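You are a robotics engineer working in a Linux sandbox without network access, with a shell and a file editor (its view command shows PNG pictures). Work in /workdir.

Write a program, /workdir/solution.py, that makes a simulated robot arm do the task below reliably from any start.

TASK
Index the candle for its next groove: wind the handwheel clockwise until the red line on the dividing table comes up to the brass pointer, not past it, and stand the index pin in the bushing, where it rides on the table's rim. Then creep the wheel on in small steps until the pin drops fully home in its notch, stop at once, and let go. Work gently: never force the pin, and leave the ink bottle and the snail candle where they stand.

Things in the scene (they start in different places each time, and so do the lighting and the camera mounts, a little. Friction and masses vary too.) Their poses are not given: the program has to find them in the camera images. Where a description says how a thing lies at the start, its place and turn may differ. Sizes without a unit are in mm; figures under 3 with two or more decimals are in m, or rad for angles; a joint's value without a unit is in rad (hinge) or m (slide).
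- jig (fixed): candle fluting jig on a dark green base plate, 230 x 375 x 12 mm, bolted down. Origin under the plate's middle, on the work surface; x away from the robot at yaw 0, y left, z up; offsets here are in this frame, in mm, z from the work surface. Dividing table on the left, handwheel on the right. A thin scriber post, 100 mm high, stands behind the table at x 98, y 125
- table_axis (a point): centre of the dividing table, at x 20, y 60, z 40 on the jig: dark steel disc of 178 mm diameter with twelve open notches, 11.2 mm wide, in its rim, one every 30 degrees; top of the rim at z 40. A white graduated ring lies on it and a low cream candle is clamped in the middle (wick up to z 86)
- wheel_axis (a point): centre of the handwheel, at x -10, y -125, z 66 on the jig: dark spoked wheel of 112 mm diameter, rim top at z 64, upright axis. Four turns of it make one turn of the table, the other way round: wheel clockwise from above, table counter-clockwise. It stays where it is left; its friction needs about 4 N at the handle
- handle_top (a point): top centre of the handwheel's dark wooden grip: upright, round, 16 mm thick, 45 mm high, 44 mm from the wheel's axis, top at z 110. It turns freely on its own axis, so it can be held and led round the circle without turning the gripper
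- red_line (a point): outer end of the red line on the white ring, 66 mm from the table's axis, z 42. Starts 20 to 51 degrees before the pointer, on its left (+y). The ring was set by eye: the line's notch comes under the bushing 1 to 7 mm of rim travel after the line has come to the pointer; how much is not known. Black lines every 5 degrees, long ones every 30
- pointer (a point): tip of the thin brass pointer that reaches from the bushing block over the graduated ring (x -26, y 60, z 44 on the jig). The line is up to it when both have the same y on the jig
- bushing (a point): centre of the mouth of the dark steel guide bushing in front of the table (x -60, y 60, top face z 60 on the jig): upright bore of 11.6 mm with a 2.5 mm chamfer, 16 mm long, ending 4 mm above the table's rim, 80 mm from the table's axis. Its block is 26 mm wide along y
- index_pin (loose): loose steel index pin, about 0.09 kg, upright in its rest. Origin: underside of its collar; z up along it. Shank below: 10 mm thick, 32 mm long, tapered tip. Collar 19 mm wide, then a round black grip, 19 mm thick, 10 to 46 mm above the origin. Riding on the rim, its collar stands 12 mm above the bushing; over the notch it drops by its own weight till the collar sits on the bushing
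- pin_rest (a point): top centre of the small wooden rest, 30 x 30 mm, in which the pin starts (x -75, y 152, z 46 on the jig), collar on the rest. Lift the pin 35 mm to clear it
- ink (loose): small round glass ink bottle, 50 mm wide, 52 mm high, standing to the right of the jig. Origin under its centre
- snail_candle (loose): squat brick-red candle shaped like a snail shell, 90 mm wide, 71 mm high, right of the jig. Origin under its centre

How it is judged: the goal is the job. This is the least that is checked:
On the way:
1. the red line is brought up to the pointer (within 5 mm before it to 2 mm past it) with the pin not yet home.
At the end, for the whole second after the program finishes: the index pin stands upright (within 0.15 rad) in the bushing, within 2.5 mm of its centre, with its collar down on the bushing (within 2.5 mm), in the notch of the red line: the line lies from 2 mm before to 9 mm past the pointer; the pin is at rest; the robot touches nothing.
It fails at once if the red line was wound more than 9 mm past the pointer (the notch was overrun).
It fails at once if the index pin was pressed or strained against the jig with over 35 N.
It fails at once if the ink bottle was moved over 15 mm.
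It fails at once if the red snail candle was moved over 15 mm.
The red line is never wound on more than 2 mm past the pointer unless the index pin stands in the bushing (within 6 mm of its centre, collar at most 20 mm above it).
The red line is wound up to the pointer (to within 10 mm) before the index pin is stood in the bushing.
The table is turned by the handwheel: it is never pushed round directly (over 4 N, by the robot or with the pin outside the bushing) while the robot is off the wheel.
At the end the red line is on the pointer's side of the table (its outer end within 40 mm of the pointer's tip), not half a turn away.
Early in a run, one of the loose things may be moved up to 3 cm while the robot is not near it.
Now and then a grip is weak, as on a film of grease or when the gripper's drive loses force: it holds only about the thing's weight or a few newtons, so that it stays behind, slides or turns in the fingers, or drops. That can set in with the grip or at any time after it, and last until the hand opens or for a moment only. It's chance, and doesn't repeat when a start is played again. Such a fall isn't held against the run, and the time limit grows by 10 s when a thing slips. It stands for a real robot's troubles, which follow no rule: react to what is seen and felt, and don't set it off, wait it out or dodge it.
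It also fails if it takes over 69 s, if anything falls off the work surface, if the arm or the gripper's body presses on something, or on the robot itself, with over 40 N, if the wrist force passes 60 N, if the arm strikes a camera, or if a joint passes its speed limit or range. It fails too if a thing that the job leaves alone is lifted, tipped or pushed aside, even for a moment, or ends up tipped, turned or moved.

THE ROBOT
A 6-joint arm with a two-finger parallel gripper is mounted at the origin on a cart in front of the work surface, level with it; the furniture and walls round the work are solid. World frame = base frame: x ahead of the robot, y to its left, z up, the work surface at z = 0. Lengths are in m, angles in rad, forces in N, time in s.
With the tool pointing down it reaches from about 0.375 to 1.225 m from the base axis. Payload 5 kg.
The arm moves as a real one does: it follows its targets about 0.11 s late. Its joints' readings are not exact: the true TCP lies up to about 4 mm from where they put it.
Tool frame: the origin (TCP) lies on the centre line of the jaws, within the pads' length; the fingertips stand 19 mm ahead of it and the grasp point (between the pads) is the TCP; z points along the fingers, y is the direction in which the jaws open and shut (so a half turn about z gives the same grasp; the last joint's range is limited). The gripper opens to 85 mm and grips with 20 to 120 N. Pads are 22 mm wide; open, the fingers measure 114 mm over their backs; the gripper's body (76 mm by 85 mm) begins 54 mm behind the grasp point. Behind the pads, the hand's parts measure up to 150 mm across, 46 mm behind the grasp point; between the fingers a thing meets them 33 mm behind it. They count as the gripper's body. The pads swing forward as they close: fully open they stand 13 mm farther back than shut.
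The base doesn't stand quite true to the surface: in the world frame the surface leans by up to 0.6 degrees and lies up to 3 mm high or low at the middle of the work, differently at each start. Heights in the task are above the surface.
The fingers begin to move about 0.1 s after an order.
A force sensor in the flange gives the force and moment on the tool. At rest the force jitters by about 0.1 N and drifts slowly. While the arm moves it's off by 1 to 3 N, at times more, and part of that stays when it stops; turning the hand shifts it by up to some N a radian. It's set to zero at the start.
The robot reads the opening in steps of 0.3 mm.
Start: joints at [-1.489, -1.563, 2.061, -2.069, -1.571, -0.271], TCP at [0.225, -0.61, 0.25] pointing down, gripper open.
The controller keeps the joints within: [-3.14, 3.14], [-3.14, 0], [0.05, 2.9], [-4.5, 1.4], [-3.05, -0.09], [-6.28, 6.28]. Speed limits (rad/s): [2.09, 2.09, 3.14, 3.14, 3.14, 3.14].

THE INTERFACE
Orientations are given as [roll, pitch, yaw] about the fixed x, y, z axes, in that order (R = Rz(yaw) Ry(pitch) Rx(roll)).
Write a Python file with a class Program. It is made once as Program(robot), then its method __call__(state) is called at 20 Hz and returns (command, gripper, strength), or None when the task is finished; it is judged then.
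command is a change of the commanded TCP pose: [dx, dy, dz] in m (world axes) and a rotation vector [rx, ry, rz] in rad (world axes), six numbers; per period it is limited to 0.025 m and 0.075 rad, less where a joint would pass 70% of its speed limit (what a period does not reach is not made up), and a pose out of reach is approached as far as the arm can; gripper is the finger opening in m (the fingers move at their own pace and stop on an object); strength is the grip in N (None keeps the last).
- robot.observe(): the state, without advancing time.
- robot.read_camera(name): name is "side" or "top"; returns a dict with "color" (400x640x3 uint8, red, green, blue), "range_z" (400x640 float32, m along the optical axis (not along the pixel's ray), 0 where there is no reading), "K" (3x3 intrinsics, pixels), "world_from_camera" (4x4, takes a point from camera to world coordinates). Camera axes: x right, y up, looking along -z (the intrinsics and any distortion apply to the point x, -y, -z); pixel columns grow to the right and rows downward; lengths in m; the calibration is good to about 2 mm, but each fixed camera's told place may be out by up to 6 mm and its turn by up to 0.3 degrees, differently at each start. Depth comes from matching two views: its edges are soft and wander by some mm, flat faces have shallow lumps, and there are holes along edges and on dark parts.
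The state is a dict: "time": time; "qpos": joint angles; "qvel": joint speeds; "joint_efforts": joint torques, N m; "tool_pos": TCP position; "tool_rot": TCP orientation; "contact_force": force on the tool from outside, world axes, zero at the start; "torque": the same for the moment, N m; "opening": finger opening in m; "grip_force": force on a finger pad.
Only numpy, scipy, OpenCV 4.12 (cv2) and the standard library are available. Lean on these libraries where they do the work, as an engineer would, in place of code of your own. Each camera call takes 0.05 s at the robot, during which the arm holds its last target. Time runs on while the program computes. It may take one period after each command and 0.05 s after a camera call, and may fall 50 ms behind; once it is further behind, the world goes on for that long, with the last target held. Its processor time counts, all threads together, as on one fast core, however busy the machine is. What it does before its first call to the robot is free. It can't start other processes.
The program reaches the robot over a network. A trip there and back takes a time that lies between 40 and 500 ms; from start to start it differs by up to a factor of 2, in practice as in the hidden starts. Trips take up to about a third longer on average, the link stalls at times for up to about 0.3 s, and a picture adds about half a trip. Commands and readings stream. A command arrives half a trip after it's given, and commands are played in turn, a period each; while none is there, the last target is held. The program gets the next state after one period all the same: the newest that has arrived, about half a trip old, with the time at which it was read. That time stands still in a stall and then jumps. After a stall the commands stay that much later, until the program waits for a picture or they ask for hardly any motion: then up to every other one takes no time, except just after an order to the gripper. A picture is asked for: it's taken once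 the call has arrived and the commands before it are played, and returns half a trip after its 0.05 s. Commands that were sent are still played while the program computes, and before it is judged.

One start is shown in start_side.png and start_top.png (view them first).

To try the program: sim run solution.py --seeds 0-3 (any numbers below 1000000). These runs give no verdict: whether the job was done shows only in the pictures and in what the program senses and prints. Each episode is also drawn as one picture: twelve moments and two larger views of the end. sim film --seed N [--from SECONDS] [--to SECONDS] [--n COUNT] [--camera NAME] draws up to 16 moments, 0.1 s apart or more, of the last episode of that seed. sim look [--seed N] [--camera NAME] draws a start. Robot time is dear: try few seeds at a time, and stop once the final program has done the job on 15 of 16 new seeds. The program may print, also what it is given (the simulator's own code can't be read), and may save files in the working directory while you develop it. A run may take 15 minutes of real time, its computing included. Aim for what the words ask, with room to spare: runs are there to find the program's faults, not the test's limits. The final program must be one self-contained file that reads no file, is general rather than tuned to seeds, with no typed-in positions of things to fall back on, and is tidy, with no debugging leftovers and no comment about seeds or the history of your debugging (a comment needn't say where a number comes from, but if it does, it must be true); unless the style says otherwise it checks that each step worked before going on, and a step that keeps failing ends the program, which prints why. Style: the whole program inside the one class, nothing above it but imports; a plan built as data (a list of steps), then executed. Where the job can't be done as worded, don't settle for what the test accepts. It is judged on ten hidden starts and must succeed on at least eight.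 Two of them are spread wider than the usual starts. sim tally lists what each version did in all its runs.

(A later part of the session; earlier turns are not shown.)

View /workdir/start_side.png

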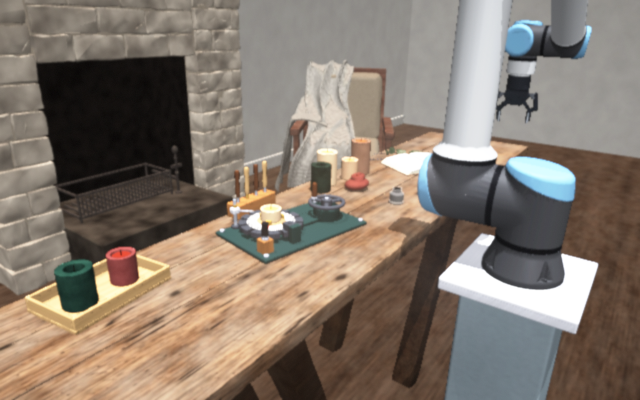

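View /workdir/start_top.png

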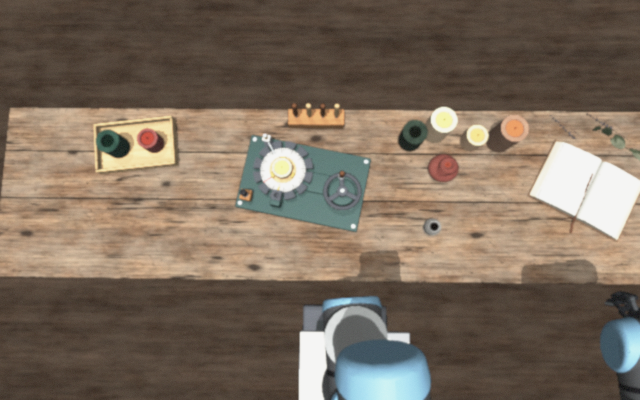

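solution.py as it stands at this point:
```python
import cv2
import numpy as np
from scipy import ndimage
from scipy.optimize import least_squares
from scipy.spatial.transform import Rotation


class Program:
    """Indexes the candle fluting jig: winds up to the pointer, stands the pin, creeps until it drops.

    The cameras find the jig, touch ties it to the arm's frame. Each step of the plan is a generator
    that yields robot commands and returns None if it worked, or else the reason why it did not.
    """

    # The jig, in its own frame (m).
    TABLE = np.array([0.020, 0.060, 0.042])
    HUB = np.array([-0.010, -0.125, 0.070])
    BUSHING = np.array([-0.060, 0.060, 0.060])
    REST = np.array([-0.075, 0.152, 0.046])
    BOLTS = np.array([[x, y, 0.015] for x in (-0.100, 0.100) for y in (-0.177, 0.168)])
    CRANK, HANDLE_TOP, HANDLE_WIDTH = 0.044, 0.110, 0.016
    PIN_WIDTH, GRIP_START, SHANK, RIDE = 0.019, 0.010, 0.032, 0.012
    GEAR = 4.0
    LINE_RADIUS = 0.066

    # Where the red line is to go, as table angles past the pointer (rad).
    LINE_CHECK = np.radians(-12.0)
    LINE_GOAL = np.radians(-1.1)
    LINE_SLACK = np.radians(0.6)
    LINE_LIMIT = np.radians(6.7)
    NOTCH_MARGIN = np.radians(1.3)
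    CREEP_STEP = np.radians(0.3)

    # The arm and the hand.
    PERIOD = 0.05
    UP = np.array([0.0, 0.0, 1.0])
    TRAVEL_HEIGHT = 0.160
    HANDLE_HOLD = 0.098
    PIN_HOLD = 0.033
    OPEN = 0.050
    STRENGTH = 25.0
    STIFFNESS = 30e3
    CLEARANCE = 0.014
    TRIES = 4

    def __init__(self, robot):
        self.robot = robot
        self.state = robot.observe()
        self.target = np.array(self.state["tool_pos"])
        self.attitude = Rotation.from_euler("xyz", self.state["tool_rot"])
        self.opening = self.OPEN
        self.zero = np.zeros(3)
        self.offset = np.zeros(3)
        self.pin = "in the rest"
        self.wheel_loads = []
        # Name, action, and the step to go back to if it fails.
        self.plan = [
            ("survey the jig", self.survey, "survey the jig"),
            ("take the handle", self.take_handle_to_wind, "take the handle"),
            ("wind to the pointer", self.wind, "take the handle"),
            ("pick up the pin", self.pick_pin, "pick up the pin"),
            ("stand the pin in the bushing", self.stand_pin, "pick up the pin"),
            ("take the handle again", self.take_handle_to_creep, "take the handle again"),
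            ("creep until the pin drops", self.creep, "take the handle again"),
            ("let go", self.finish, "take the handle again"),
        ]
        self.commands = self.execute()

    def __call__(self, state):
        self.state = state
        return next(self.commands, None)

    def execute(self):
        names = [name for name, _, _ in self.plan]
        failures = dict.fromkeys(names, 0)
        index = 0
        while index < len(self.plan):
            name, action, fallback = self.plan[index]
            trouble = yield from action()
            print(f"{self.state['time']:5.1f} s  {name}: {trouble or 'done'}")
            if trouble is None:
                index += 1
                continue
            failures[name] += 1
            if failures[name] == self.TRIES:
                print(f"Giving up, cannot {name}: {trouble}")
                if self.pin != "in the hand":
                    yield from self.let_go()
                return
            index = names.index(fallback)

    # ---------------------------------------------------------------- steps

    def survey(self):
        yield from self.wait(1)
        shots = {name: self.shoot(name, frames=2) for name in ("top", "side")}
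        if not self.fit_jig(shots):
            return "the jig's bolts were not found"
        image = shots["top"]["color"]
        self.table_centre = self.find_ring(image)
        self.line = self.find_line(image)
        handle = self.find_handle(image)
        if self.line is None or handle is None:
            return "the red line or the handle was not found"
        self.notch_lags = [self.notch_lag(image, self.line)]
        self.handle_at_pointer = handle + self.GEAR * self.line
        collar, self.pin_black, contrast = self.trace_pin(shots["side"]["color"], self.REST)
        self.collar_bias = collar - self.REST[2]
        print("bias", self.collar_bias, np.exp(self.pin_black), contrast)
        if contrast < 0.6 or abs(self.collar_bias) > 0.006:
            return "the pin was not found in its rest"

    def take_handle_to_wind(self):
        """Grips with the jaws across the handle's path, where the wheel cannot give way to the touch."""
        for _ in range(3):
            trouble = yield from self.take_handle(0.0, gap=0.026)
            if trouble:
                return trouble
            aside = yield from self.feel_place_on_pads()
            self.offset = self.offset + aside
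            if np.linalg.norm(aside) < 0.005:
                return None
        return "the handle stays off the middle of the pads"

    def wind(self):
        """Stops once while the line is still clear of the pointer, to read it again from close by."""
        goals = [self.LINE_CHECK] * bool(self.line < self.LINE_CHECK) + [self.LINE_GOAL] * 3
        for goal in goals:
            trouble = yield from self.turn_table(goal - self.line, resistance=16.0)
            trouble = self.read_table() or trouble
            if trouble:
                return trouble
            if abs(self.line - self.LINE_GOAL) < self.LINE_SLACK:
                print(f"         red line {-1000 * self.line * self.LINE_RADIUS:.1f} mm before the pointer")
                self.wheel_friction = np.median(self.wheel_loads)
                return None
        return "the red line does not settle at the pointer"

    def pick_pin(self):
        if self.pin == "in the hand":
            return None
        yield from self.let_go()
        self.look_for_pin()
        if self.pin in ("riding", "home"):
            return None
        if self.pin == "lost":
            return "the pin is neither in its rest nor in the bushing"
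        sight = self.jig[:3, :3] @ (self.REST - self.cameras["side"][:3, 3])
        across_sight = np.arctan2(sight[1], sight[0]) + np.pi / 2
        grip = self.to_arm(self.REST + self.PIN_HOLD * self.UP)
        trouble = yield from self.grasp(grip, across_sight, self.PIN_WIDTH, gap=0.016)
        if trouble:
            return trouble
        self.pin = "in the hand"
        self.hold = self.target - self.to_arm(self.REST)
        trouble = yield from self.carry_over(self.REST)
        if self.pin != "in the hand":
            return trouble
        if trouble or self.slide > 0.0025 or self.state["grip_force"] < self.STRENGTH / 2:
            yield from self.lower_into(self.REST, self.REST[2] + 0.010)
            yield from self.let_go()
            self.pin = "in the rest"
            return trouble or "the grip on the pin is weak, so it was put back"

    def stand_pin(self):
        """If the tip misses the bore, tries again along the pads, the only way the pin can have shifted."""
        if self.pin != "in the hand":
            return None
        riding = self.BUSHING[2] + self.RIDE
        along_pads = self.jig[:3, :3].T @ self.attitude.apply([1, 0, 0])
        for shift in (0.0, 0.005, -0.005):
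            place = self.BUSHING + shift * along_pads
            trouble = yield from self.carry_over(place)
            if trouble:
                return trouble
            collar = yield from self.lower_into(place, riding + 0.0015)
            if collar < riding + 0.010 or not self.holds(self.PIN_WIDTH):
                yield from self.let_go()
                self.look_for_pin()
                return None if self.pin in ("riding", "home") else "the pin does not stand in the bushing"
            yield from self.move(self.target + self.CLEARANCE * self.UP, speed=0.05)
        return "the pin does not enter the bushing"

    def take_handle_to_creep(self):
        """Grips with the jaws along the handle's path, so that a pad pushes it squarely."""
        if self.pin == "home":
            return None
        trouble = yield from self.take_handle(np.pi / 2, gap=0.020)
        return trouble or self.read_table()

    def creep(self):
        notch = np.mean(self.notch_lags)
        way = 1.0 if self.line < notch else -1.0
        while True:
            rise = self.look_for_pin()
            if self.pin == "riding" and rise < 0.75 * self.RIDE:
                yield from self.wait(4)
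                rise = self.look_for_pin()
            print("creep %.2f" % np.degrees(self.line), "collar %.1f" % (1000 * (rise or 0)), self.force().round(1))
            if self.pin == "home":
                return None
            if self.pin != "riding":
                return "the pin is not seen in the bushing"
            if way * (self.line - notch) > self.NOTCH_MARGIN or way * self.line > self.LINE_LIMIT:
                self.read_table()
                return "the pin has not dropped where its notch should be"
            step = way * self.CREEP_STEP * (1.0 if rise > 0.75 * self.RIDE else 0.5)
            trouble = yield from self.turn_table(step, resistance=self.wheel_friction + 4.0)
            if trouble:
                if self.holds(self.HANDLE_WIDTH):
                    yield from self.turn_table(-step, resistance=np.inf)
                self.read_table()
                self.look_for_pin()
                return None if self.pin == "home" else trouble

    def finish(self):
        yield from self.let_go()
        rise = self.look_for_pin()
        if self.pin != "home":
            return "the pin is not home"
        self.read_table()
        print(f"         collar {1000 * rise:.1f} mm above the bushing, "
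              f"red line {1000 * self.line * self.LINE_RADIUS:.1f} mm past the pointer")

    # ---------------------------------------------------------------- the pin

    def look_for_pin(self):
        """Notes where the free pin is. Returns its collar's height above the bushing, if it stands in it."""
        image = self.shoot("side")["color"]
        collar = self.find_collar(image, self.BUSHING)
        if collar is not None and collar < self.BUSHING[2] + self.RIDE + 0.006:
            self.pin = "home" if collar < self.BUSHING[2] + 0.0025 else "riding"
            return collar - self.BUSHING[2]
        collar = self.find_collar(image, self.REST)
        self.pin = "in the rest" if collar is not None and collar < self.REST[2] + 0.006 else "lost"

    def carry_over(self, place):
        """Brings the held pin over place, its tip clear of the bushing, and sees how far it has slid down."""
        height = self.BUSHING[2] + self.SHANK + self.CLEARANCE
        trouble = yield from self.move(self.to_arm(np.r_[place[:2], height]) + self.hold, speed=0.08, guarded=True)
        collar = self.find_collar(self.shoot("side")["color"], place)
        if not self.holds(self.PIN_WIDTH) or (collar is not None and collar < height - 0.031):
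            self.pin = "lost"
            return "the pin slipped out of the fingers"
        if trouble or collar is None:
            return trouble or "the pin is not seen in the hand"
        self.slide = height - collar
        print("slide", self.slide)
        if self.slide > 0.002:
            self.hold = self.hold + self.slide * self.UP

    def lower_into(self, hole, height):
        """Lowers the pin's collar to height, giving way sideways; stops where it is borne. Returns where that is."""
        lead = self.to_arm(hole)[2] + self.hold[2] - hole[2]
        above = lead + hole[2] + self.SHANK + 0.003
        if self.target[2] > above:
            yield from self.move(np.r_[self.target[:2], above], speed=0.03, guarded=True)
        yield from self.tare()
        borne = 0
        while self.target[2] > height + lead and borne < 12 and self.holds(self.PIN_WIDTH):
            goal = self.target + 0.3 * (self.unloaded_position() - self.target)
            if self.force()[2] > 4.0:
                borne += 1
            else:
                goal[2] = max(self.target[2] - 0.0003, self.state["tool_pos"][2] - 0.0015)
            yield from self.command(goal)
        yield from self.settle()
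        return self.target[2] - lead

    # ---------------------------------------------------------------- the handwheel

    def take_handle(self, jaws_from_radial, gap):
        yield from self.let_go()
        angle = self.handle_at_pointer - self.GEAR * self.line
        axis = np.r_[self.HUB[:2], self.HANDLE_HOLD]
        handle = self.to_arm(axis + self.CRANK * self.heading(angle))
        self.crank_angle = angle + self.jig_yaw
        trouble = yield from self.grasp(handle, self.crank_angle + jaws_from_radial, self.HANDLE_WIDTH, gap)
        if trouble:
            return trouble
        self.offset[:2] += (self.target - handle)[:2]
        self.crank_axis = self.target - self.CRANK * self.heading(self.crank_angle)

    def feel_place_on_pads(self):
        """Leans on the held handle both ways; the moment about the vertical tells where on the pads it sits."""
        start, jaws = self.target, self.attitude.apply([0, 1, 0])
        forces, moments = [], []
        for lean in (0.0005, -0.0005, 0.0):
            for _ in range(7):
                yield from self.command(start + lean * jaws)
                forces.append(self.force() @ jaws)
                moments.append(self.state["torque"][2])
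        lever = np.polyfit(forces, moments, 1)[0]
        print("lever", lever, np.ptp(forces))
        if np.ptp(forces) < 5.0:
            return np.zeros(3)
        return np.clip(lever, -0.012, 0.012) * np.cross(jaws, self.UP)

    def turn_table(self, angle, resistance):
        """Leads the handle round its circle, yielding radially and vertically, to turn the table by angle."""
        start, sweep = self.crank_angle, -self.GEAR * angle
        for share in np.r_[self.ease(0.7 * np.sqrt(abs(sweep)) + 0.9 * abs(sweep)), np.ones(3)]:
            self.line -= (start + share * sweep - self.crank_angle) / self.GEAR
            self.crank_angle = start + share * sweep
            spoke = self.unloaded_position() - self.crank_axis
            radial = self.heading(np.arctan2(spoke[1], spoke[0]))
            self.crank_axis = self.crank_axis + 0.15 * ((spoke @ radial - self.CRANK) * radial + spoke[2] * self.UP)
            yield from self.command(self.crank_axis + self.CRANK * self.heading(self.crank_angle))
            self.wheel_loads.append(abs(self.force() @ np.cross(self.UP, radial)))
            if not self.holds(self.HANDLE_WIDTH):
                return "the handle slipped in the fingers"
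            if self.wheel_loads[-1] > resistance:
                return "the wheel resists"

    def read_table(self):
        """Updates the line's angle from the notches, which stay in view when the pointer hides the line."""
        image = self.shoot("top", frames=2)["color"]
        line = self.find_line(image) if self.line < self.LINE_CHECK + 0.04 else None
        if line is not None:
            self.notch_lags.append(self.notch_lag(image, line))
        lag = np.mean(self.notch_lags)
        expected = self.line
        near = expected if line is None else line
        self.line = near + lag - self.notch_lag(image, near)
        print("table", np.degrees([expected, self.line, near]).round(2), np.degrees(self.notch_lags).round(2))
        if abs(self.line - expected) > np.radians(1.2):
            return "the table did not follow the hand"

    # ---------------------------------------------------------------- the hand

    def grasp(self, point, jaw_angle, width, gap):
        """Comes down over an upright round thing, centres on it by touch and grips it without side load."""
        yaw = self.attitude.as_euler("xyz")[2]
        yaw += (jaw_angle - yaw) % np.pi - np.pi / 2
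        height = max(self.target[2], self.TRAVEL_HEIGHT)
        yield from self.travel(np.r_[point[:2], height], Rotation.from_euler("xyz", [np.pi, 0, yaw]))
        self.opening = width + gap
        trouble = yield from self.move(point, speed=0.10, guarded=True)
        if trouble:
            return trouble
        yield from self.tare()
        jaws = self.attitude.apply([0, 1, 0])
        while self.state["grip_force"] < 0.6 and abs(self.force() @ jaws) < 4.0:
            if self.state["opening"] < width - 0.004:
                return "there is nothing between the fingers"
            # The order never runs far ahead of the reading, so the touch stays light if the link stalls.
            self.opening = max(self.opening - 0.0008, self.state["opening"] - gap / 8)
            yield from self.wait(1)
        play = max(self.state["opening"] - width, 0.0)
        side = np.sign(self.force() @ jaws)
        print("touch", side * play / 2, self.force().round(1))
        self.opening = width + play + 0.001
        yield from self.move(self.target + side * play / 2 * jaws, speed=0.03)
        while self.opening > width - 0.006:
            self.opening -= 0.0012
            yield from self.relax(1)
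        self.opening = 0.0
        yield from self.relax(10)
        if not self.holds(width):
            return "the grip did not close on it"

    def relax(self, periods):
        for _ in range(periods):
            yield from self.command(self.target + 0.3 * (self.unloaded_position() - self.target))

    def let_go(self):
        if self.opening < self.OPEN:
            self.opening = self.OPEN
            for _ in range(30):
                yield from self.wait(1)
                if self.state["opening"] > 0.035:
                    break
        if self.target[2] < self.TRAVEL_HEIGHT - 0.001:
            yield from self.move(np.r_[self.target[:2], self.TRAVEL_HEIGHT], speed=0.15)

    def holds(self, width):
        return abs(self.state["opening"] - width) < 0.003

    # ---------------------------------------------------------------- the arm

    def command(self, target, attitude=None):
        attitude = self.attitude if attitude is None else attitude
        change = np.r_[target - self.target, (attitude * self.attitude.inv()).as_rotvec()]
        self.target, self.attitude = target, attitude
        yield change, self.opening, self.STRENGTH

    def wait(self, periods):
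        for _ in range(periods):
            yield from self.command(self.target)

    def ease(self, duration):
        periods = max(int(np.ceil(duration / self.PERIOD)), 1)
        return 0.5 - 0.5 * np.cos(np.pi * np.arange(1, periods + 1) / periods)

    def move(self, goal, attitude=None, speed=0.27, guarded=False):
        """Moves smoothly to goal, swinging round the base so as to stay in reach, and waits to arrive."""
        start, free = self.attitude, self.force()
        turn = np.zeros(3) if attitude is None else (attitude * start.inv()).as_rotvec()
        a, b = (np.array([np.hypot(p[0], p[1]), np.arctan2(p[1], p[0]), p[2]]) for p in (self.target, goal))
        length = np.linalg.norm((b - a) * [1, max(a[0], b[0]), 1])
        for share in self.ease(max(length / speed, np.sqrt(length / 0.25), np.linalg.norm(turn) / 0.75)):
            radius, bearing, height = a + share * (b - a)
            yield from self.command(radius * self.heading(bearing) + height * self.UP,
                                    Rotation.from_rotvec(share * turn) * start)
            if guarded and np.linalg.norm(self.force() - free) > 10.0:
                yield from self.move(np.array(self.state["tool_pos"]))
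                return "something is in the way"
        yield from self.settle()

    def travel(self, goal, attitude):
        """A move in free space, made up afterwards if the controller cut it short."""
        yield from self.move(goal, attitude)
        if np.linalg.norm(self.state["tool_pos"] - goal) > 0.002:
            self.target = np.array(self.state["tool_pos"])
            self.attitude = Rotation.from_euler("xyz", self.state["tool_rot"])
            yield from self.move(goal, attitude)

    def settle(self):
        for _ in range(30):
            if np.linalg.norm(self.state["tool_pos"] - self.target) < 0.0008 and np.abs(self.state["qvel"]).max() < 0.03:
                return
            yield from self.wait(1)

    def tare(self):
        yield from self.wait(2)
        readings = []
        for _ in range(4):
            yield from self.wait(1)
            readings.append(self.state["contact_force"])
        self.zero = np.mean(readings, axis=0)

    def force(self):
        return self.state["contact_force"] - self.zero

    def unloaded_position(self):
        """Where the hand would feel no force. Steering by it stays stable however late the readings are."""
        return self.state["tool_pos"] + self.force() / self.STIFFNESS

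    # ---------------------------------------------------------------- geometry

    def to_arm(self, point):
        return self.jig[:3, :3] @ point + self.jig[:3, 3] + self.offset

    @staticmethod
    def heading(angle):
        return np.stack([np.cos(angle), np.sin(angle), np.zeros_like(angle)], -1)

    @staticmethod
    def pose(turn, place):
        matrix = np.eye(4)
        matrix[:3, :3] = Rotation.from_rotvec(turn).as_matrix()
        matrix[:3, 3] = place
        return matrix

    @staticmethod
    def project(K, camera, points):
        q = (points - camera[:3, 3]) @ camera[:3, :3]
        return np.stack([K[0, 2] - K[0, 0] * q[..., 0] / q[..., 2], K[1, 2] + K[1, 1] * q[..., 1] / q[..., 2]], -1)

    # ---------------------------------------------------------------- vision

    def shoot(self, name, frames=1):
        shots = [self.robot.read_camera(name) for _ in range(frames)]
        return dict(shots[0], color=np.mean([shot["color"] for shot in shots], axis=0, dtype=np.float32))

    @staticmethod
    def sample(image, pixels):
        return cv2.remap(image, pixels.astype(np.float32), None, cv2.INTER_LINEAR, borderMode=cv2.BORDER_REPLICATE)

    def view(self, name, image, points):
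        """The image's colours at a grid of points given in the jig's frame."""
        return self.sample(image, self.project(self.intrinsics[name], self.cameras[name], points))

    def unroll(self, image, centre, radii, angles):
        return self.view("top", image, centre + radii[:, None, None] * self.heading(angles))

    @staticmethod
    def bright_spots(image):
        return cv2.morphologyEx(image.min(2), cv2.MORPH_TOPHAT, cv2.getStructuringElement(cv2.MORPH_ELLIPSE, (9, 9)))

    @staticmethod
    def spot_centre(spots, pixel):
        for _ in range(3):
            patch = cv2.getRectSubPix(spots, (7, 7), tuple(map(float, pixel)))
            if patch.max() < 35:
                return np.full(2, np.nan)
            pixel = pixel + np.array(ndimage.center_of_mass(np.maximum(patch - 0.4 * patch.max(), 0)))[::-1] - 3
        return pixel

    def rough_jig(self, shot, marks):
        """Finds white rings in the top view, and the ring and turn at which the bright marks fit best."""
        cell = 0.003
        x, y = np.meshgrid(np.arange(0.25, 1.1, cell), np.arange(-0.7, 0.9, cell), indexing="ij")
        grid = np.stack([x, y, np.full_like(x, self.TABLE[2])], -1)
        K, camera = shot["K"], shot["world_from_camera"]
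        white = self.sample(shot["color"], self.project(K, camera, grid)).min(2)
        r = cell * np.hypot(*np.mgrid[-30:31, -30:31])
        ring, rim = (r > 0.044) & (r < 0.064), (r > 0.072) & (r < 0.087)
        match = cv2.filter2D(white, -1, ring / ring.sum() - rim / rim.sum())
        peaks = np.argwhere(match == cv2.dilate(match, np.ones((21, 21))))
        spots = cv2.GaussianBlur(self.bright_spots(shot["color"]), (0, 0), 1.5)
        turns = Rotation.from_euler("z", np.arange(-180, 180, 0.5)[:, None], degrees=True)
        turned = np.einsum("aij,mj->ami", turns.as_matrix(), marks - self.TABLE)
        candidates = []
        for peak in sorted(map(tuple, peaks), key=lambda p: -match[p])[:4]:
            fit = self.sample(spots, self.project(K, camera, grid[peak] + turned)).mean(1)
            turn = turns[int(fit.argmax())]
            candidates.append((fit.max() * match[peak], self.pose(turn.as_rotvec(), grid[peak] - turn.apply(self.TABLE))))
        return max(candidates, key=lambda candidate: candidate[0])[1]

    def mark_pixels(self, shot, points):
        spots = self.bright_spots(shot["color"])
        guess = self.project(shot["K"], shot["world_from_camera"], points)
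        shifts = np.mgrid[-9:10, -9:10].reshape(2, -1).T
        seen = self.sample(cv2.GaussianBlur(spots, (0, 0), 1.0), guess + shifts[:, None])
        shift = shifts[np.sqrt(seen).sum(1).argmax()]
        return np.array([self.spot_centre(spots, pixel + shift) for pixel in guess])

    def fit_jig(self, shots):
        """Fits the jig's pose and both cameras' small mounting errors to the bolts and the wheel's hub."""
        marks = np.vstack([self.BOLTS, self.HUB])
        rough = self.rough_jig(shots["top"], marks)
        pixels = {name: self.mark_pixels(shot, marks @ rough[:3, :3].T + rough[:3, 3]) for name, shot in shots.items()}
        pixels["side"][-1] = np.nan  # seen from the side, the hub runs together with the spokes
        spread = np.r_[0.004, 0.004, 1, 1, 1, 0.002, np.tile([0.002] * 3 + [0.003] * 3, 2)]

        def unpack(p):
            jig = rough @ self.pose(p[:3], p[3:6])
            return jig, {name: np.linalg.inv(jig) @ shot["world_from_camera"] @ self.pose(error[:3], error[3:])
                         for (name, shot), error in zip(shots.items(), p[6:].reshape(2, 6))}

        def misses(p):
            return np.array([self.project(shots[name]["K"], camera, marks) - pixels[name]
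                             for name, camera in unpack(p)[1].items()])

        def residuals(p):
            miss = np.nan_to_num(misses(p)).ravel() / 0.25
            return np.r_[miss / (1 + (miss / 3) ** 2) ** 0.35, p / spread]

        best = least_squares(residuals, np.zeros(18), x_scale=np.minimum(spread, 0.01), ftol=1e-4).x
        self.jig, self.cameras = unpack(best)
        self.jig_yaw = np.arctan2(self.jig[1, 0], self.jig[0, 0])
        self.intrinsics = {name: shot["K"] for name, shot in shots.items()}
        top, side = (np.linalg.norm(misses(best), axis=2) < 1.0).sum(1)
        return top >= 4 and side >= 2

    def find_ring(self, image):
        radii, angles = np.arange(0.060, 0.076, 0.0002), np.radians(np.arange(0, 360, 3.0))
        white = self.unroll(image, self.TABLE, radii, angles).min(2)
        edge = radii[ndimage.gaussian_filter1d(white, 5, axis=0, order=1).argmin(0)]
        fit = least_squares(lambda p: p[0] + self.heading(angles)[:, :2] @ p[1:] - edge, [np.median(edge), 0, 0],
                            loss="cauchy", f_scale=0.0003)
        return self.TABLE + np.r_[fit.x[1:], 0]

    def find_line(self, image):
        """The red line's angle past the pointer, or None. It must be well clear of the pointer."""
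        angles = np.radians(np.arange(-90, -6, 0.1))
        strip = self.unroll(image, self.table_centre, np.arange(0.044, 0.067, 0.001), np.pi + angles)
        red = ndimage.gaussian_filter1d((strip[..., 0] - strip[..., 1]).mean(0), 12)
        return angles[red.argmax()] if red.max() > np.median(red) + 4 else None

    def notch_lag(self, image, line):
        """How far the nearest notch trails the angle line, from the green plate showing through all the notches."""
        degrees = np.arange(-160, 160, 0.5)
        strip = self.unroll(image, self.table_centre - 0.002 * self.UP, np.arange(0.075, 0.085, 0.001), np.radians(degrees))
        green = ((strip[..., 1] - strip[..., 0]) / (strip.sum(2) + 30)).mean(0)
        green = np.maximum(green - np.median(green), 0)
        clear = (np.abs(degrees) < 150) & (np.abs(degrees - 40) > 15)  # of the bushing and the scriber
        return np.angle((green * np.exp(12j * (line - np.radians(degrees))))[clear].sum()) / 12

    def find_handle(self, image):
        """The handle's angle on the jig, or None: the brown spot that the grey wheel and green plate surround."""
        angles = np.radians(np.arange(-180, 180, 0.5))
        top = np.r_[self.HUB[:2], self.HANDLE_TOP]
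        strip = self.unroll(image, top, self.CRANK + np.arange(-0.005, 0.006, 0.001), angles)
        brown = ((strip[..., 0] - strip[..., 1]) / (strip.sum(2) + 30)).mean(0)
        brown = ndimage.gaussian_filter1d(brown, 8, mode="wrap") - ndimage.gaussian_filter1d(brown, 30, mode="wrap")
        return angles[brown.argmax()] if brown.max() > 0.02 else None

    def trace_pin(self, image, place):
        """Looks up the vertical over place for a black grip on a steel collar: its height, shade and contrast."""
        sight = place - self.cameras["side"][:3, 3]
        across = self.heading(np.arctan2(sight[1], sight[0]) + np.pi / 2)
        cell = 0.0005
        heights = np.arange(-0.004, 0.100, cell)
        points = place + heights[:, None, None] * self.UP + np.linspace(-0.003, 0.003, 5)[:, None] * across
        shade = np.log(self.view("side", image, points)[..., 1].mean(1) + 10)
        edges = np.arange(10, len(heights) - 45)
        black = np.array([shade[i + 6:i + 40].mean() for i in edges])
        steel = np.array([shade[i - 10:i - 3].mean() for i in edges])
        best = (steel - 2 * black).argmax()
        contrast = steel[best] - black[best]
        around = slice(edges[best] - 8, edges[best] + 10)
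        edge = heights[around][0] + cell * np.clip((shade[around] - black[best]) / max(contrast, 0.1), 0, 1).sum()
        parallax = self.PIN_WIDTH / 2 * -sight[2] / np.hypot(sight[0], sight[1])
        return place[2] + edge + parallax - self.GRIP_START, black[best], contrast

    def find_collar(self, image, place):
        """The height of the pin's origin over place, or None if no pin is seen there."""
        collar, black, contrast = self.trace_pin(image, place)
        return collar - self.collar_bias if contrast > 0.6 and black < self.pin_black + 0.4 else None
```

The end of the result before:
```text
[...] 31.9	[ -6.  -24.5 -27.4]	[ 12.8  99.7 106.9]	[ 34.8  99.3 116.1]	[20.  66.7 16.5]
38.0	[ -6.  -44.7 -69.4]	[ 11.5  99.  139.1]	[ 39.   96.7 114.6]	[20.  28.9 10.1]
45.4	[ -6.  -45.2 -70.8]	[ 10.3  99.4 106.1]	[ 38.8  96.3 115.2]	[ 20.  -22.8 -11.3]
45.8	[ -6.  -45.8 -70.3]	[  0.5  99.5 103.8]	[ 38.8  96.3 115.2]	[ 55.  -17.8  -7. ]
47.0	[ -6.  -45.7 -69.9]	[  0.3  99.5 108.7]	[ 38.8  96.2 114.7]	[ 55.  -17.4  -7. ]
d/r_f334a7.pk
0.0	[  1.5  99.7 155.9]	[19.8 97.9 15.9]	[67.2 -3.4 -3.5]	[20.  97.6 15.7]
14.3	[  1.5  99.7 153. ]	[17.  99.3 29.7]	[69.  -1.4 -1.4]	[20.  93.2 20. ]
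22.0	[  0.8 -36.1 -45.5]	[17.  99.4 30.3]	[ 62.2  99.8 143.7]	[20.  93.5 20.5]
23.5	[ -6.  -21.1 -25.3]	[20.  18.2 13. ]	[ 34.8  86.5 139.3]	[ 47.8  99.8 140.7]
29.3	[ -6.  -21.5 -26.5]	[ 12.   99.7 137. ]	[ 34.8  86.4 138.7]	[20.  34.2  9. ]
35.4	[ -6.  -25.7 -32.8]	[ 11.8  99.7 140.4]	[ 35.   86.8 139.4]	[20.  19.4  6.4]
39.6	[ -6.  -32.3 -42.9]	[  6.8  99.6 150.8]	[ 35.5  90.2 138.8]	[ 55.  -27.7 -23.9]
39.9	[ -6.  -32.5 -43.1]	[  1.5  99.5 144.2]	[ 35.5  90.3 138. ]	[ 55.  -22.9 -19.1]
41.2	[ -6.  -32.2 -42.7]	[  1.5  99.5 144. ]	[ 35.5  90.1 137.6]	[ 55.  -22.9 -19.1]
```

```bash
cd /workdir; cp solution.py v1.py; cat > solution.py <<'E'
import cv2
import numpy as np
from scipy import ndimage
from scipy.optimize import least_squares
from scipy.spatial.transform import Rotation


class Program:
    """Indexes the candle fluting jig: winds up to the pointer, stands the pin, creeps until it drops.

    The cameras find the jig, and touch ties it to the arm's frame. Each step of the plan is a generator
    that yields robot commands and returns None if it worked, or else the reason why it did not.
    """

    # The jig in its own frame, and the pin (m).
    TABLE = np.array([0.020, 0.060, 0.042])
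    HUB = np.array([-0.010, -0.125, 0.070])
    BUSHING = np.array([-0.060, 0.060, 0.060])
    REST = np.array([-0.075, 0.152, 0.046])
    BOLTS = np.array([[x, y, 0.015] for x in (-0.100, 0.100) for y in (-0.177, 0.168)])
    PLATE_LOW, PLATE_HIGH = np.array([-0.115, -0.192, 0.0]), np.array([0.115, 0.183, 0.012])
    # What stands on the plate, as circles (x, y, radius): table, wheel, bushing block, pin rest, scriber post.
    FITTINGS = np.array([[0.020, 0.060, 0.089], [-0.010, -0.125, 0.056], [-0.080, 0.060, 0.022],
                         [-0.075, 0.152, 0.021], [0.098, 0.125, 0.012]])
    CRANK, HANDLE_TOP, HANDLE_WIDTH, GEAR = 0.044, 0.110, 0.016, 4.0
    LINE_RADIUS = 0.066
    PIN_WIDTH, GRIP_START, GRIP_MIDDLE, SHANK, RIDE = 0.019, 0.010, 0.028, 0.032, 0.012

    # Angles of the table (rad); those of the red line count past the pointer.
    LINE_CHECK = np.radians(-12.0)
    LINE_GOAL = np.radians(-1.1)
    LINE_SLACK = np.radians(0.6)
    LINE_LIMIT = np.radians(6.7)
    NOTCH_MARGIN = np.radians(1.3)
    CREEP_STEP = np.radians(0.3)

    # The arm and the hand (m, N, s, rad).
    PERIOD = 0.05
    UP = np.array([0.0, 0.0, 1.0])
    TRAVEL_HEIGHT = 0.160
    HANDLE_HOLD = 0.098
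    PIN_HOLD = 0.033
    TIP_CLEARANCE = 0.014
    FINGERTIP, HALF_PAD = 0.019, 0.011
    SCOOP_TILT = np.radians(35)
    OPEN = 0.050
    STRENGTH = 25.0
    STIFFNESS = 30e3
    TRIES = 4

    def __init__(self, robot):
        self.robot = robot
        self.state = robot.observe()
        self.target = np.array(self.state["tool_pos"])
        self.angles = np.array(self.state["tool_rot"][1:])  # pitch and yaw; the roll stays half a turn
        self.opening = self.OPEN
        self.zero = np.zeros(3)
        self.offset = np.zeros(3)  # from where the cameras put the jig to where the arm feels it
        self.pin = "in the rest"
        self.wheel_loads = []
        # Name, action, and the step to go back to if it fails.
        self.plan = [
            ("survey the jig", self.survey, "survey the jig"),
            ("take the handle", self.take_handle_to_wind, "take the handle"),
            ("wind to the pointer", self.wind, "take the handle"),
            ("pick up the pin", self.pick_pin, "pick up the pin"),
            ("stand the pin in the bushing", self.stand_pin, "pick up the pin"),
            ("take the handle again", self.take_handle_to_creep, "take the handle again"),
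            ("creep until the pin drops", self.creep, "take the handle again"),
            ("let go", self.finish, "take the handle again"),
        ]
        self.commands = self.execute()

    def __call__(self, state):
        self.state = state
        return next(self.commands, None)

    def execute(self):
        names = [name for name, _, _ in self.plan]
        failures = dict.fromkeys(names, 0)
        index = 0
        while index < len(self.plan):
            name, action, fallback = self.plan[index]
            trouble = yield from action()
            print(f"{self.state['time']:5.1f} s  {name}: {trouble or 'done'}")
            if trouble is None:
                index += 1
                continue
            failures[name] += 1
            if failures[name] == self.TRIES:
                print(f"Giving up, cannot {name}: {trouble}")
                if self.pin != "in the hand":
                    yield from self.let_go()
                return
            index = names.index(fallback)

    # ---------------------------------------------------------------- steps

    def survey(self):
        yield from self.wait(1)
        shots = {name: self.shoot(name, frames=2) for name in ("top", "side")}
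        if not self.fit_jig(shots):
            return "the jig's bolts were not found"
        self.before = {name: shot["color"] for name, shot in shots.items()}
        self.table_centre = self.find_ring(self.before["top"])
        self.line = self.find_line(self.before["top"])
        handle = self.find_handle(self.before["top"])
        if self.line is None or handle is None:
            return "the red line or the handle was not found"
        self.notch_lags = [self.notch_lag(self.before["top"], self.line)]
        self.handle_at_pointer = handle + self.GEAR * self.line
        self.collar_bias = 0.0
        rise = self.find_collar(self.before["side"], self.REST, -0.006, 0.008)
        if rise is None:
            return "the pin was not found in its rest"
        self.collar_bias = rise

    def take_handle_to_wind(self):
        """Grips with the jaws across the handle's path, where the wheel cannot give way to the touch."""
        trouble = yield from self.take_handle(0.0, gap=0.026)
        if trouble:
            return trouble
        aside = yield from self.feel_place_on_pads()
        self.offset = self.offset + aside
        if np.linalg.norm(aside) > 0.003:
            yield from self.open_to(self.HANDLE_WIDTH + 0.005)
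            yield from self.move(self.target + aside)
            trouble = yield from self.clamp(self.HANDLE_WIDTH)
            self.crank_axis = self.target - self.CRANK * self.heading(self.crank_angle)
        return trouble

    def wind(self):
        """Stops once while the line is still clear of the pointer, to read it again from close by."""
        goals = [self.LINE_CHECK] * bool(self.line < self.LINE_CHECK) + [self.LINE_GOAL] * 3
        for goal in goals:
            trouble = yield from self.turn_table(goal - self.line, resistance=16.0)
            followed = self.read_table()
            if trouble or not followed:
                return trouble or "the table did not follow the hand"
            if abs(self.line - self.LINE_GOAL) < self.LINE_SLACK:
                print(f"         red line {-1000 * self.line * self.LINE_RADIUS:.1f} mm before the pointer")
                self.wheel_friction = np.median(self.wheel_loads)
                return None
        return "the red line does not settle at the pointer"

    def pick_pin(self):
        if self.pin == "in the hand":
            return None
        yield from self.let_go()
        if self.find_collar(self.shoot("side")["color"], self.REST, -0.005, 0.006) is not None:
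            return (yield from self.pick_from_rest())
        out_of_view = self.to_arm(self.HUB + [0.0, -0.060, 0.150])
        yield from self.travel(out_of_view, [0.0, self.angles[1]])
        fallen = self.find_fallen_pin(self.shoot("top")["color"])
        if fallen is not None:
            return (yield from self.pick_fallen(*fallen))
        if self.look_in_bushing() is None:
            return "the pin is nowhere to be seen"

    def stand_pin(self):
        """If the tip misses the bore, tries again along the pads, where the pin's place is least sure."""
        if self.pin != "in the hand":
            return None
        along_pads = self.heading(self.angles[1] - self.jig_yaw)
        for shift in (0.0, 0.005, -0.005):
            place = self.BUSHING + shift * along_pads
            trouble = yield from self.carry_over(place)
            if trouble:
                return trouble
            rise = yield from self.lower_into(place, self.RIDE + 0.0015)
            if rise < self.RIDE + 0.010 or not self.holds(self.PIN_WIDTH):
                yield from self.let_go()
                return "the pin does not stand in the bushing" if self.look_in_bushing() is None else None
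            yield from self.move(self.target + self.TIP_CLEARANCE * self.UP, speed=0.05)
        return "the pin does not enter the bushing"

    def take_handle_to_creep(self):
        """Grips with the jaws along the handle's path, so that a pad pushes it squarely."""
        if self.pin == "home":
            return None
        trouble = yield from self.take_handle(np.pi / 2, gap=0.020)
        self.read_table()
        return trouble

    def creep(self):
        """Looks at the pin after every step; the steps are halved once it has begun to sink."""
        notch = np.mean(self.notch_lags)
        way = 1.0 if self.line < notch else -1.0
        while True:
            rise = self.look_in_bushing()
            sinking = self.pin == "riding" and rise < 0.75 * self.RIDE
            if sinking:
                yield from self.wait(4)
                self.look_in_bushing()
            if self.pin == "home":
                return None
            if self.pin != "riding":
                return "the pin is not seen in the bushing"
            if way * (self.line - notch) > self.NOTCH_MARGIN or way * self.line > self.LINE_LIMIT:
                self.read_table()
                return "the pin has not dropped where its notch should be"
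            step = way * self.CREEP_STEP * (0.5 if sinking else 1.0)
            trouble = yield from self.turn_table(step, resistance=self.wheel_friction + 4.0)
            if trouble:
                if self.holds(self.HANDLE_WIDTH):
                    yield from self.turn_table(-step, resistance=np.inf)
                self.read_table()
                self.look_in_bushing()
                return None if self.pin == "home" else trouble

    def finish(self):
        yield from self.let_go()
        rise = self.look_in_bushing()
        if self.pin != "home":
            return "the pin is not home"
        self.read_table()
        print(f"         collar {1000 * rise:.1f} mm above the bushing, "
              f"red line {1000 * self.line * self.LINE_RADIUS:.1f} mm past the pointer")

    # ---------------------------------------------------------------- the pin

    def pick_from_rest(self):
        """Grips with the jaws across the side camera's sight, which then sees the pin between the fingers."""
        grip = self.to_arm(self.REST + self.PIN_HOLD * self.UP)
        jaws = self.sight_angle(self.REST) + self.jig_yaw + np.pi / 2
        trouble = yield from self.grasp(grip, jaws, self.PIN_WIDTH, gap=0.016)
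        if trouble:
            return trouble
        self.pin = "in the hand"
        self.hold = self.target - self.to_arm(self.REST)
        trouble = yield from self.carry_over(self.REST)
        if self.pin != "in the hand":
            return trouble
        if trouble or self.slide > 0.0025 or self.state["grip_force"] < self.STRENGTH / 2:
            yield from self.lower_into(self.REST, 0.010)
            yield from self.let_go()
            self.pin = "in the rest"
            return trouble or "the grip on the pin is weak, so it was put back"

    def pick_fallen(self, middle, tip_angle):
        """Grips the lying pin with the hand tilted towards its tip, then tilts the hand back to stand it up."""
        tipward = self.heading(tip_angle)
        for point, room in ((middle, 0.035), (middle - 0.050 * tipward, 0.040)):
            if np.min(np.linalg.norm(self.FITTINGS[:, :2] - point[:2], axis=1) - self.FITTINGS[:, 2]) < room:
                return "the fallen pin lies too close to the jig's fittings"
        upright_yaw = self.sight_angle(self.BUSHING) + self.jig_yaw
        yaw = upright_yaw + self.wrap(tip_angle + self.jig_yaw - upright_yaw)
        sin, cos = np.sin(self.SCOOP_TILT), np.cos(self.SCOOP_TILT)
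        lift_off = 0.002
        above_axis = self.FINGERTIP * cos + self.HALF_PAD * sin + lift_off - self.PIN_WIDTH / 2
        behind = above_axis * sin / cos
        grip = self.to_arm(middle - behind * tipward) + above_axis * self.UP
        gap = 0.020
        self.opening = self.PIN_WIDTH + gap
        yield from self.travel(np.r_[grip[:2], self.TRAVEL_HEIGHT], [-self.SCOOP_TILT, yaw])
        trouble = yield from self.move(grip + 0.007 * self.UP, speed=0.12, guarded=True)
        if trouble:
            return trouble
        yield from self.descend(grip[2] - 0.012, gripping=False)
        yield from self.move(self.state["tool_pos"] + (lift_off + 0.0015) * self.UP)
        trouble = yield from self.close_on(self.PIN_WIDTH, gap)
        if trouble:
            return trouble
        self.pin = "in the hand"
        self.hold = (self.GRIP_MIDDLE + behind) * self.UP + above_axis * self.heading(upright_yaw)
        height = self.TRAVEL_HEIGHT + 0.020
        yield from self.move(np.r_[self.target[:2], height], speed=0.15)
        over_bushing = np.r_[(self.to_arm(self.BUSHING) + self.hold)[:2], height]
        yield from self.travel(over_bushing, [np.pi / 2 - self.SCOOP_TILT, upright_yaw])
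        if not self.holds(self.PIN_WIDTH):
            self.pin = "lost"
            return "the pin slipped out of the fingers"

    def carry_over(self, hole):
        """Brings the held pin over hole, its tip clear of the bushing, and sees how far it has slid down."""
        place = np.r_[hole[:2], self.BUSHING[2] + self.SHANK + self.TIP_CLEARANCE]
        trouble = yield from self.move(self.to_arm(place) + self.hold, speed=0.08, guarded=True)
        rise = self.find_collar(self.shoot("side")["color"], place, -0.030, 0.012)
        yield from self.wait(1)
        if not self.holds(self.PIN_WIDTH):
            self.pin = "lost"
            return "the pin slipped out of the fingers"
        if trouble or rise is None:
            return trouble or "the pin is not seen in the hand"
        self.slide = -rise
        if abs(self.slide) > 0.002:
            self.hold = self.hold + self.slide * self.UP

    def lower_into(self, hole, rise):
        """Lowers the held pin until its collar is rise above hole, or it is borne. Returns the rise reached."""
        seated = (self.to_arm(hole) + self.hold)[2]
        tip_at_mouth = seated + self.SHANK + 0.003
        if self.target[2] > tip_at_mouth:
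            yield from self.move(np.r_[self.target[:2], tip_at_mouth], speed=0.03, guarded=True)
        yield from self.descend(seated + rise, gripping=True)
        return self.target[2] - seated

    def look_in_bushing(self):
        """Notes whether the pin is riding, home or lost. Returns its collar's height above the bushing, or None."""
        image = self.shoot("side")["color"]
        rise = self.find_collar(image, self.BUSHING, -0.005, self.RIDE + 0.006)
        heights = np.arange(0.0, 0.055, 0.001)
        change = self.shades(image, self.BUSHING, heights) - self.shades(self.before["side"], self.BUSHING, heights)
        print("look", rise, np.abs(change).mean())
        if rise is None or np.abs(change).mean() < 10:
            self.pin = "lost"
            return None
        self.pin = "home" if rise < 0.0025 else "riding"
        return rise

    # ---------------------------------------------------------------- the handwheel

    def take_handle(self, jaws_from_radial, gap):
        yield from self.let_go()
        angle = self.handle_at_pointer - self.GEAR * self.line
        handle = self.to_arm(np.r_[self.HUB[:2], self.HANDLE_HOLD] + self.CRANK * self.heading(angle))
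        self.crank_angle = angle + self.jig_yaw
        trouble = yield from self.grasp(handle, self.crank_angle + jaws_from_radial, self.HANDLE_WIDTH, gap)
        if trouble:
            return trouble
        self.offset[:2] += (self.target - handle)[:2]
        self.crank_axis = self.target - self.CRANK * self.heading(self.crank_angle)

    def feel_place_on_pads(self):
        """Leans on the held handle both ways; the moment about the vertical tells where on the pads it sits."""
        start, jaws = self.target, self.jaws()
        forces, moments = [], []
        for lean in (0.0005, -0.0005, 0.0):
            for _ in range(7):
                yield from self.command(start + lean * jaws)
                forces.append(self.force() @ jaws)
                moments.append(self.state["torque"][2])
        if np.ptp(forces) < 5.0:
            return np.zeros(3)
        return np.clip(np.polyfit(forces, moments, 1)[0], -0.012, 0.012) * np.cross(jaws, self.UP)

    def turn_table(self, angle, resistance):
        """Leads the handle round its circle, yielding radially and vertically, to turn the table by angle."""
        start, sweep = self.crank_angle, -self.GEAR * angle
        for share in np.r_[self.ease(0.7 * np.sqrt(abs(sweep)) + 0.9 * abs(sweep)), np.ones(3)]:
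            self.line -= (start + share * sweep - self.crank_angle) / self.GEAR
            self.crank_angle = start + share * sweep
            spoke = self.unloaded_position() - self.crank_axis
            radial = self.heading(np.arctan2(spoke[1], spoke[0]))
            self.crank_axis = self.crank_axis + 0.15 * ((spoke @ radial - self.CRANK) * radial + spoke[2] * self.UP)
            yield from self.command(self.crank_axis + self.CRANK * self.heading(self.crank_angle))
            self.wheel_loads.append(abs(self.force() @ np.cross(self.UP, radial)))
            if not self.holds(self.HANDLE_WIDTH):
                return "the handle slipped in the fingers"
            if self.wheel_loads[-1] > resistance:
                return "the wheel resists"

    def read_table(self):
        """Updates the line's angle from the notches, which stay in view when the pointer hides the line.

        Returns whether the table is where the hand's motion should have put it.
        """
        image = self.shoot("top", frames=2)["color"]
        expected = near = self.line
        seen = self.find_line(image) if expected < self.LINE_CHECK + 0.04 else None
        if seen is not None:
            self.notch_lags.append(self.notch_lag(image, seen))
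            near = seen
        self.line = near + np.mean(self.notch_lags) - self.notch_lag(image, near)
        print("table", np.degrees([expected, self.line, near]).round(2), np.degrees(self.notch_lags).round(2))
        return abs(self.line - expected) < np.radians(1.2)

    # ---------------------------------------------------------------- the hand

    def grasp(self, point, jaw_angle, width, gap):
        """Comes down over an upright round thing, with the fingers gap wider than it, and grips it."""
        yaw = np.clip(self.angles[1], -2.5, 0.5)  # keeps the last joint well within its range
        yaw += (jaw_angle - yaw) % np.pi - np.pi / 2
        yield from self.travel(np.r_[point[:2], max(self.target[2], self.TRAVEL_HEIGHT)], [0.0, yaw])
        self.opening = width + gap
        trouble = yield from self.move(point, speed=0.10, guarded=True)
        return trouble or (yield from self.close_on(width, gap))

    def close_on(self, width, gap):
        """Closes until a pad touches, moves over by half the play that is left, and grips."""
        yield from self.tare()
        jaws = self.jaws()
        for _ in range(150):
            if self.state["grip_force"] > 0.6 or abs(self.force() @ jaws) > 4.0:
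                break
            if self.state["opening"] < width - 0.004:
                return "there is nothing between the fingers"
            # The order never runs far ahead of the reading, so the touch stays light if the link stalls.
            self.opening = max(self.opening - 0.0008, self.state["opening"] - gap / 8)
            yield from self.wait(1)
        else:
            return "the fingers do not close"
        play = max(self.state["opening"] - width, 0.0)
        print("touch", np.sign(self.force() @ jaws) * play / 2)
        self.opening = width + play + 0.001
        yield from self.move(self.target + np.sign(self.force() @ jaws) * play / 2 * jaws, speed=0.03)
        return (yield from self.clamp(width))

    def clamp(self, width):
        """Shuts the fingers while the arm gives way, so that the grip ends without side load."""
        while self.opening > width - 0.006:
            self.opening -= 0.0012
            yield from self.command(self.giving_way())
        self.opening = 0.0
        for _ in range(10):
            yield from self.command(self.giving_way())
        if not self.holds(width):
            return "the grip did not close on it"

    def open_to(self, opening):
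        self.opening = opening
        for _ in range(30):
            yield from self.wait(1)
            if self.state["opening"] > min(opening - 0.002, 0.035):
                return

    def let_go(self):
        if self.opening < self.OPEN:
            yield from self.open_to(self.OPEN)
        if self.target[2] < self.TRAVEL_HEIGHT - 0.001:
            yield from self.move(np.r_[self.target[:2], self.TRAVEL_HEIGHT], speed=0.15)

    def holds(self, width):
        return abs(self.state["opening"] - width) < 0.003

    def jaws(self):
        return self.heading(self.angles[1] - np.pi / 2)

    # ---------------------------------------------------------------- the arm

    def command(self, target, angles=None):
        angles = self.angles if angles is None else angles
        old, new = (Rotation.from_euler("xyz", [np.pi, *a]) for a in (self.angles, angles))
        change = np.r_[target - self.target, (new * old.inv()).as_rotvec()]
        self.target, self.angles = target, angles
        yield change, self.opening, self.STRENGTH

    def wait(self, periods):
        for _ in range(periods):
            yield from self.command(self.target)

    def ease(self, duration):
        periods = max(int(np.ceil(duration / self.PERIOD)), 1)
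        return 0.5 - 0.5 * np.cos(np.pi * np.arange(1, periods + 1) / periods)

    def move(self, goal, angles=None, speed=0.27, guarded=False):
        """Moves smoothly to goal, swinging round the base so as to stay in reach, and waits to arrive."""
        start, free = self.angles, self.force()
        turn = np.zeros(2) if angles is None else angles - start
        a, b = (np.array([np.hypot(p[0], p[1]), np.arctan2(p[1], p[0]), p[2]]) for p in (self.target, goal))
        length = np.linalg.norm((b - a) * [1, max(a[0], b[0]), 1])
        for share in self.ease(max(length / speed, np.sqrt(length / 0.25), np.linalg.norm(turn) / 0.8)):
            radius, bearing, height = a + share * (b - a)
            yield from self.command(radius * self.heading(bearing) + height * self.UP, start + share * turn)
            if guarded and np.linalg.norm(self.force() - free) > 10.0:
                yield from self.move(np.array(self.state["tool_pos"]))
                return "something is in the way"
        yield from self.settle()

    def travel(self, goal, angles):
        """A move in free space, made up afterwards if the controller cut it short."""
        yield from self.move(goal, angles)
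        angle_error = self.wrap(self.state["tool_rot"][1:] - self.angles)
        if np.linalg.norm(self.state["tool_pos"] - goal) > 0.002 or np.abs(angle_error).max() > 0.01:
            self.target, self.angles = np.array(self.state["tool_pos"]), self.angles + angle_error
            yield from self.move(goal, angles)

    def descend(self, height, gripping):
        """Creeps down to height, giving way sideways; stops short if it is borne or loses what it grips."""
        yield from self.tare()
        borne = 0
        while self.target[2] > height and borne < 10 and (not gripping or self.holds(self.PIN_WIDTH)):
            goal = self.giving_way()
            if self.force()[2] > 4.0:
                borne += 1 if gripping else 5
            else:
                goal[2] = max(self.target[2] - 0.0003, self.state["tool_pos"][2] - 0.0015)
            yield from self.command(goal)
        yield from self.settle()

    def settle(self):
        for _ in range(30):
            near = np.linalg.norm(self.state["tool_pos"] - self.target) < 0.0008
            if near and np.abs(self.state["qvel"]).max() < 0.03:
                return
            yield from self.wait(1)

    def tare(self):
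        yield from self.wait(2)
        readings = []
        for _ in range(4):
            yield from self.wait(1)
            readings.append(self.state["contact_force"])
        self.zero = np.mean(readings, axis=0)

    def force(self):
        return self.state["contact_force"] - self.zero

    def unloaded_position(self):
        """Where the hand would feel no force. Steering by it stays stable when the readings are late."""
        return self.state["tool_pos"] + self.force() / self.STIFFNESS

    def giving_way(self):
        return self.target + 0.3 * (self.unloaded_position() - self.target)

    # ---------------------------------------------------------------- geometry

    def to_arm(self, point):
        return self.jig[:3, :3] @ point + self.jig[:3, 3] + self.offset

    def sight_angle(self, place):
        """The direction, on the jig, in which the side camera looks at place."""
        x, y, _ = place - self.cameras["side"][:3, 3]
        return np.arctan2(y, x)

    @staticmethod
    def wrap(angle):
        return (angle + np.pi) % (2 * np.pi) - np.pi

    @staticmethod
    def heading(angle):
        return np.stack([np.cos(angle), np.sin(angle), np.zeros_like(angle)], -1)

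E
python3 - <<'E'
o=open('v1.py').read();s=open('solution.py').read()
s+=o[o.index("    @staticmethod\n    def pose"):o.index("    def trace_pin")]
def rep(a,b):
    global s
    assert s.count(a)==1,a
    s=s.replace(a,b)
rep('''        red = ndimage.gaussian_filter1d((strip[..., 0] - strip[..., 1]).mean(0), 12)
        return angles[red.argmax()] if red.max() > np.median(red) + 4 else None
''','''        red = ndimage.gaussian_filter1d((strip[..., 0] - strip[..., 1]).mean(0), 12)
        red -= ndimage.median_filter(red, 201)
        print("red", red.max())
        return angles[red.argmax()] if red.max() > 2.5 else None
''')
rep("green - np.median(green), 0","green - ndimage.median_filter(green, 61), 0")
rep("        return angles[brown.argmax()] if brown.max() > 0.02","        print('brown', brown.max())\n        return angles[brown.argmax()] if brown.max() > 0.01")
s+='''    def shades(self, image, place, heights):
        """The side image's brightness up the vertical over place."""
        across = np.linspace(-0.003, 0.003, 5)[:, None] * self.heading(self.sight_angle(place) + np.pi / 2)
        return self.view("side", image, place + heights[:, None, None] * self.UP + across)[..., 2].mean(1)

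    def find_collar(self, image, place, low, high):
        """The pin's height over place, between low and high, from where its steel meets its black grip; or None."""
        sight = place - self.cameras["side"][:3, 3]
        edge = self.GRIP_START + self.collar_bias + self.PIN_WIDTH / 2 * sight[2] / np.hypot(sight[0], sight[1])
        cell = 0.00025
        span = np.arange(-0.007, 0.030, cell)
        model = ndimage.gaussian_filter1d((span < 0).astype(np.float32), 0.002 / cell, mode="nearest")
        shades = self.shades(image, place, edge + np.arange(low + span[0], high + span[-1], cell))
        fit = cv2.matchTemplate(shades[:, None], model[:, None], cv2.TM_CCOEFF_NORMED)
        return low + cell * fit.argmax() if fit.max() > 0.95 else None

    def find_fallen_pin(self, image):
        """The middle of the lying pin's grip and the direction of its tip, or None.

        The grip is a dark spot that was not there before; the steel is a bright streak leading away from it.
        """
        cell = 0.002
        x, y = np.meshgrid(np.arange(-0.35, 0.2, cell), np.arange(-0.1, 0.45, cell), indexing="ij")
        grid = np.stack([x, y, np.full_like(x, self.PIN_WIDTH / 2)], -1)
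        grid[np.all((grid > self.PLATE_LOW) & (grid < self.PLATE_HIGH), -1), 2] += self.PLATE_HIGH[2]
        now, before = (self.view("top", picture, grid) for picture in (image, self.before["top"]))
        disc = cv2.getStructuringElement(cv2.MORPH_ELLIPSE, (19, 19))
        dark_now, dark_before = (cv2.morphologyEx(view[..., 1], cv2.MORPH_BLACKHAT, disc) for view in (now, before))
        darker = cv2.GaussianBlur(np.minimum(dark_now - dark_before, before[..., 1] - now[..., 1]), (0, 0), 3.5)
        peaks = np.argwhere((darker == cv2.dilate(darker, disc)) & (darker > 20))
        angles = np.radians(np.arange(-180, 180, 2.0))
        found, best = None, 15.0
        for peak in map(tuple, peaks):
            steel = [self.unroll(picture, grid[peak], np.arange(0.024, 0.052, 0.002), angles)[..., 2].mean(0)
                     for picture in (image, self.before["top"])]
            brighter = ndimage.gaussian_filter1d(steel[0] - steel[1], 2, mode="wrap")
            brighter -= np.median(brighter)
            score = min(darker[peak], brighter.max())
            print("fallen", grid[peak], darker[peak], brighter.max(), np.degrees(angles[brighter.argmax()]))
            if score > best:
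                found, best = (grid[peak], angles[brighter.argmax()]), score
        return found
'''
open('solution.py','w').write(s)
E
(cat solution.py wrap.py inj.py; echo "MODE=('drop',);DROPY=.125") > dev.py; sim run dev.py --seeds 10-11
```

```text
seed 10: ran (28.31 s, 0.11 s of it while the program computed)
  peaks (forces smoothed over 0.04 s; joint_speed as a share of its limit): {'wrist_N': 9.37, 'joint_speed': 0.57}
  printed:
    log 675e5e
    red 7.628108
    brown 0.058035053
      0.0 s  survey the jig: done
    touch 0.0009759999999999994
      9.9 s  take the handle: done
    red 6.0129833
    table [-12.   -12.13 -12.1 ] [3.45 3.5 ]
    table [-1.1 -1.  -1.1] [3.45 3.5 ]
             red line 1.2 mm before the pointer
     13.4 s  wind to the pointer: done
    touch 0.001516
     21.8 s  pick up the pin: done
    INJECT drop 22.225
     23.4 s  stand the pin in the bushing: the pin slipped out of the fingers
    fallen [-0.25   -0.1     0.0095] 27.668652 26.273674 112.0
    fallen [-0.142   0.14    0.0095] 57.480698 72.13544 166.0
     25.8 s  pick up the pin: the fallen pin lies too close to the jig's fittings
    fallen [-0.248  -0.1     0.0095] 26.465229 25.304235 114.00000000000001
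    fallen [-0.142   0.14    0.0095] 57.207073 71.77537 166.0
     26.1 s  pick up the pin: the fallen pin lies too close to the jig's fittings
    fallen [-0.25   -0.1     0.0095] 26.898104 26.706013 112.0
    fallen [-0.144   0.14    0.0095] 56.585335 73.64667 164.0
     26.5 s  pick up the pin: the fallen pin lies too close to the jig's fittings
    fallen [-0.25   -0.1     0.0095] 25.189808 27.210875 112.0
    fallen [-0.142   0.14    0.0095] 57.26231 71.91734 166.0
     26.8 s  pick up the pin: the fallen pin lies too close to the jig's fittings
    Giving up, cannot pick up the pin: the fallen pin lies too close to the jig's fittings
    jig [0.582 0.126 0.   ] -9.7 offset [-0.1 -0.9  0. ]
seed 11: stopped at 69.00 s: out of time (69.0 s, 0.07 s of it while the program computed)
  peaks (forces smoothed over 0.04 s; joint_speed as a share of its limit): {'wrist_N': 18.11, 'joint_speed': 0.46}
  printed:
    log 19b10d
    red 12.219184
    brown 0.05686484
      0.0 s  survey the jig: done
    touch 0.0008400000000000005
     10.3 s  take the handle: done
    red 12.396649
    table [-12.   -12.31 -12.5 ] [3.06 2.68]
    table [-1.1  -0.99 -1.1 ] [3.06 2.68]
             red line 1.1 mm before the pointer
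     15.0 s  wind to the pointer: done
    touch 0.0
     23.5 s  pick up the pin: done
    INJECT drop 23.875
     25.0 s  stand the pin in the bushing: the pin slipped out of the fingers
    fallen [-0.136   0.114   0.0095] 25.662779 51.1268 54.0
    fallen [-0.016   0.06    0.0215] 24.886301 29.740791 66.0
    fallen [0.036  0.028  0.0215] 21.965824 34.974766 -80.0
     37.8 s  pick up the pin: there is nothing between the fingers
    fallen [-0.134   0.114   0.0095] 26.748198 47.3591 58.00000000000001
    fallen [-0.016   0.06    0.0215] 24.650583 29.982622 66.0
    fallen [0.036  0.028  0.0215] 22.440273 35.263294 -80.0
     49.2 s  pick up the pin: there is nothing between the fingers
    fallen [-0.134   0.114   0.0095] 26.045033 47.78089 58.00000000000001
    fallen [-0.016   0.06    0.0215] 24.376837 30.036736 66.0
    fallen [0.036  0.028  0.0215] 22.75986 34.60646 -80.0
     60.0 s  pick up the pin: there is nothing between the fingers
    fallen [-0.136   0.114   0.0095] 25.507088 51.530754 54.0
    fallen [-0.016   0.06    0.0215] 24.850733 29.73088 64.0
    fallen [0.036  0.028  0.0215] 22.241592 35.72161 -80.0
seed 10 drawn, picture: /workdir/pics/film_21_10.png
seed 11 drawn, picture: /workdir/pics/film_21_11.png
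2 run
```

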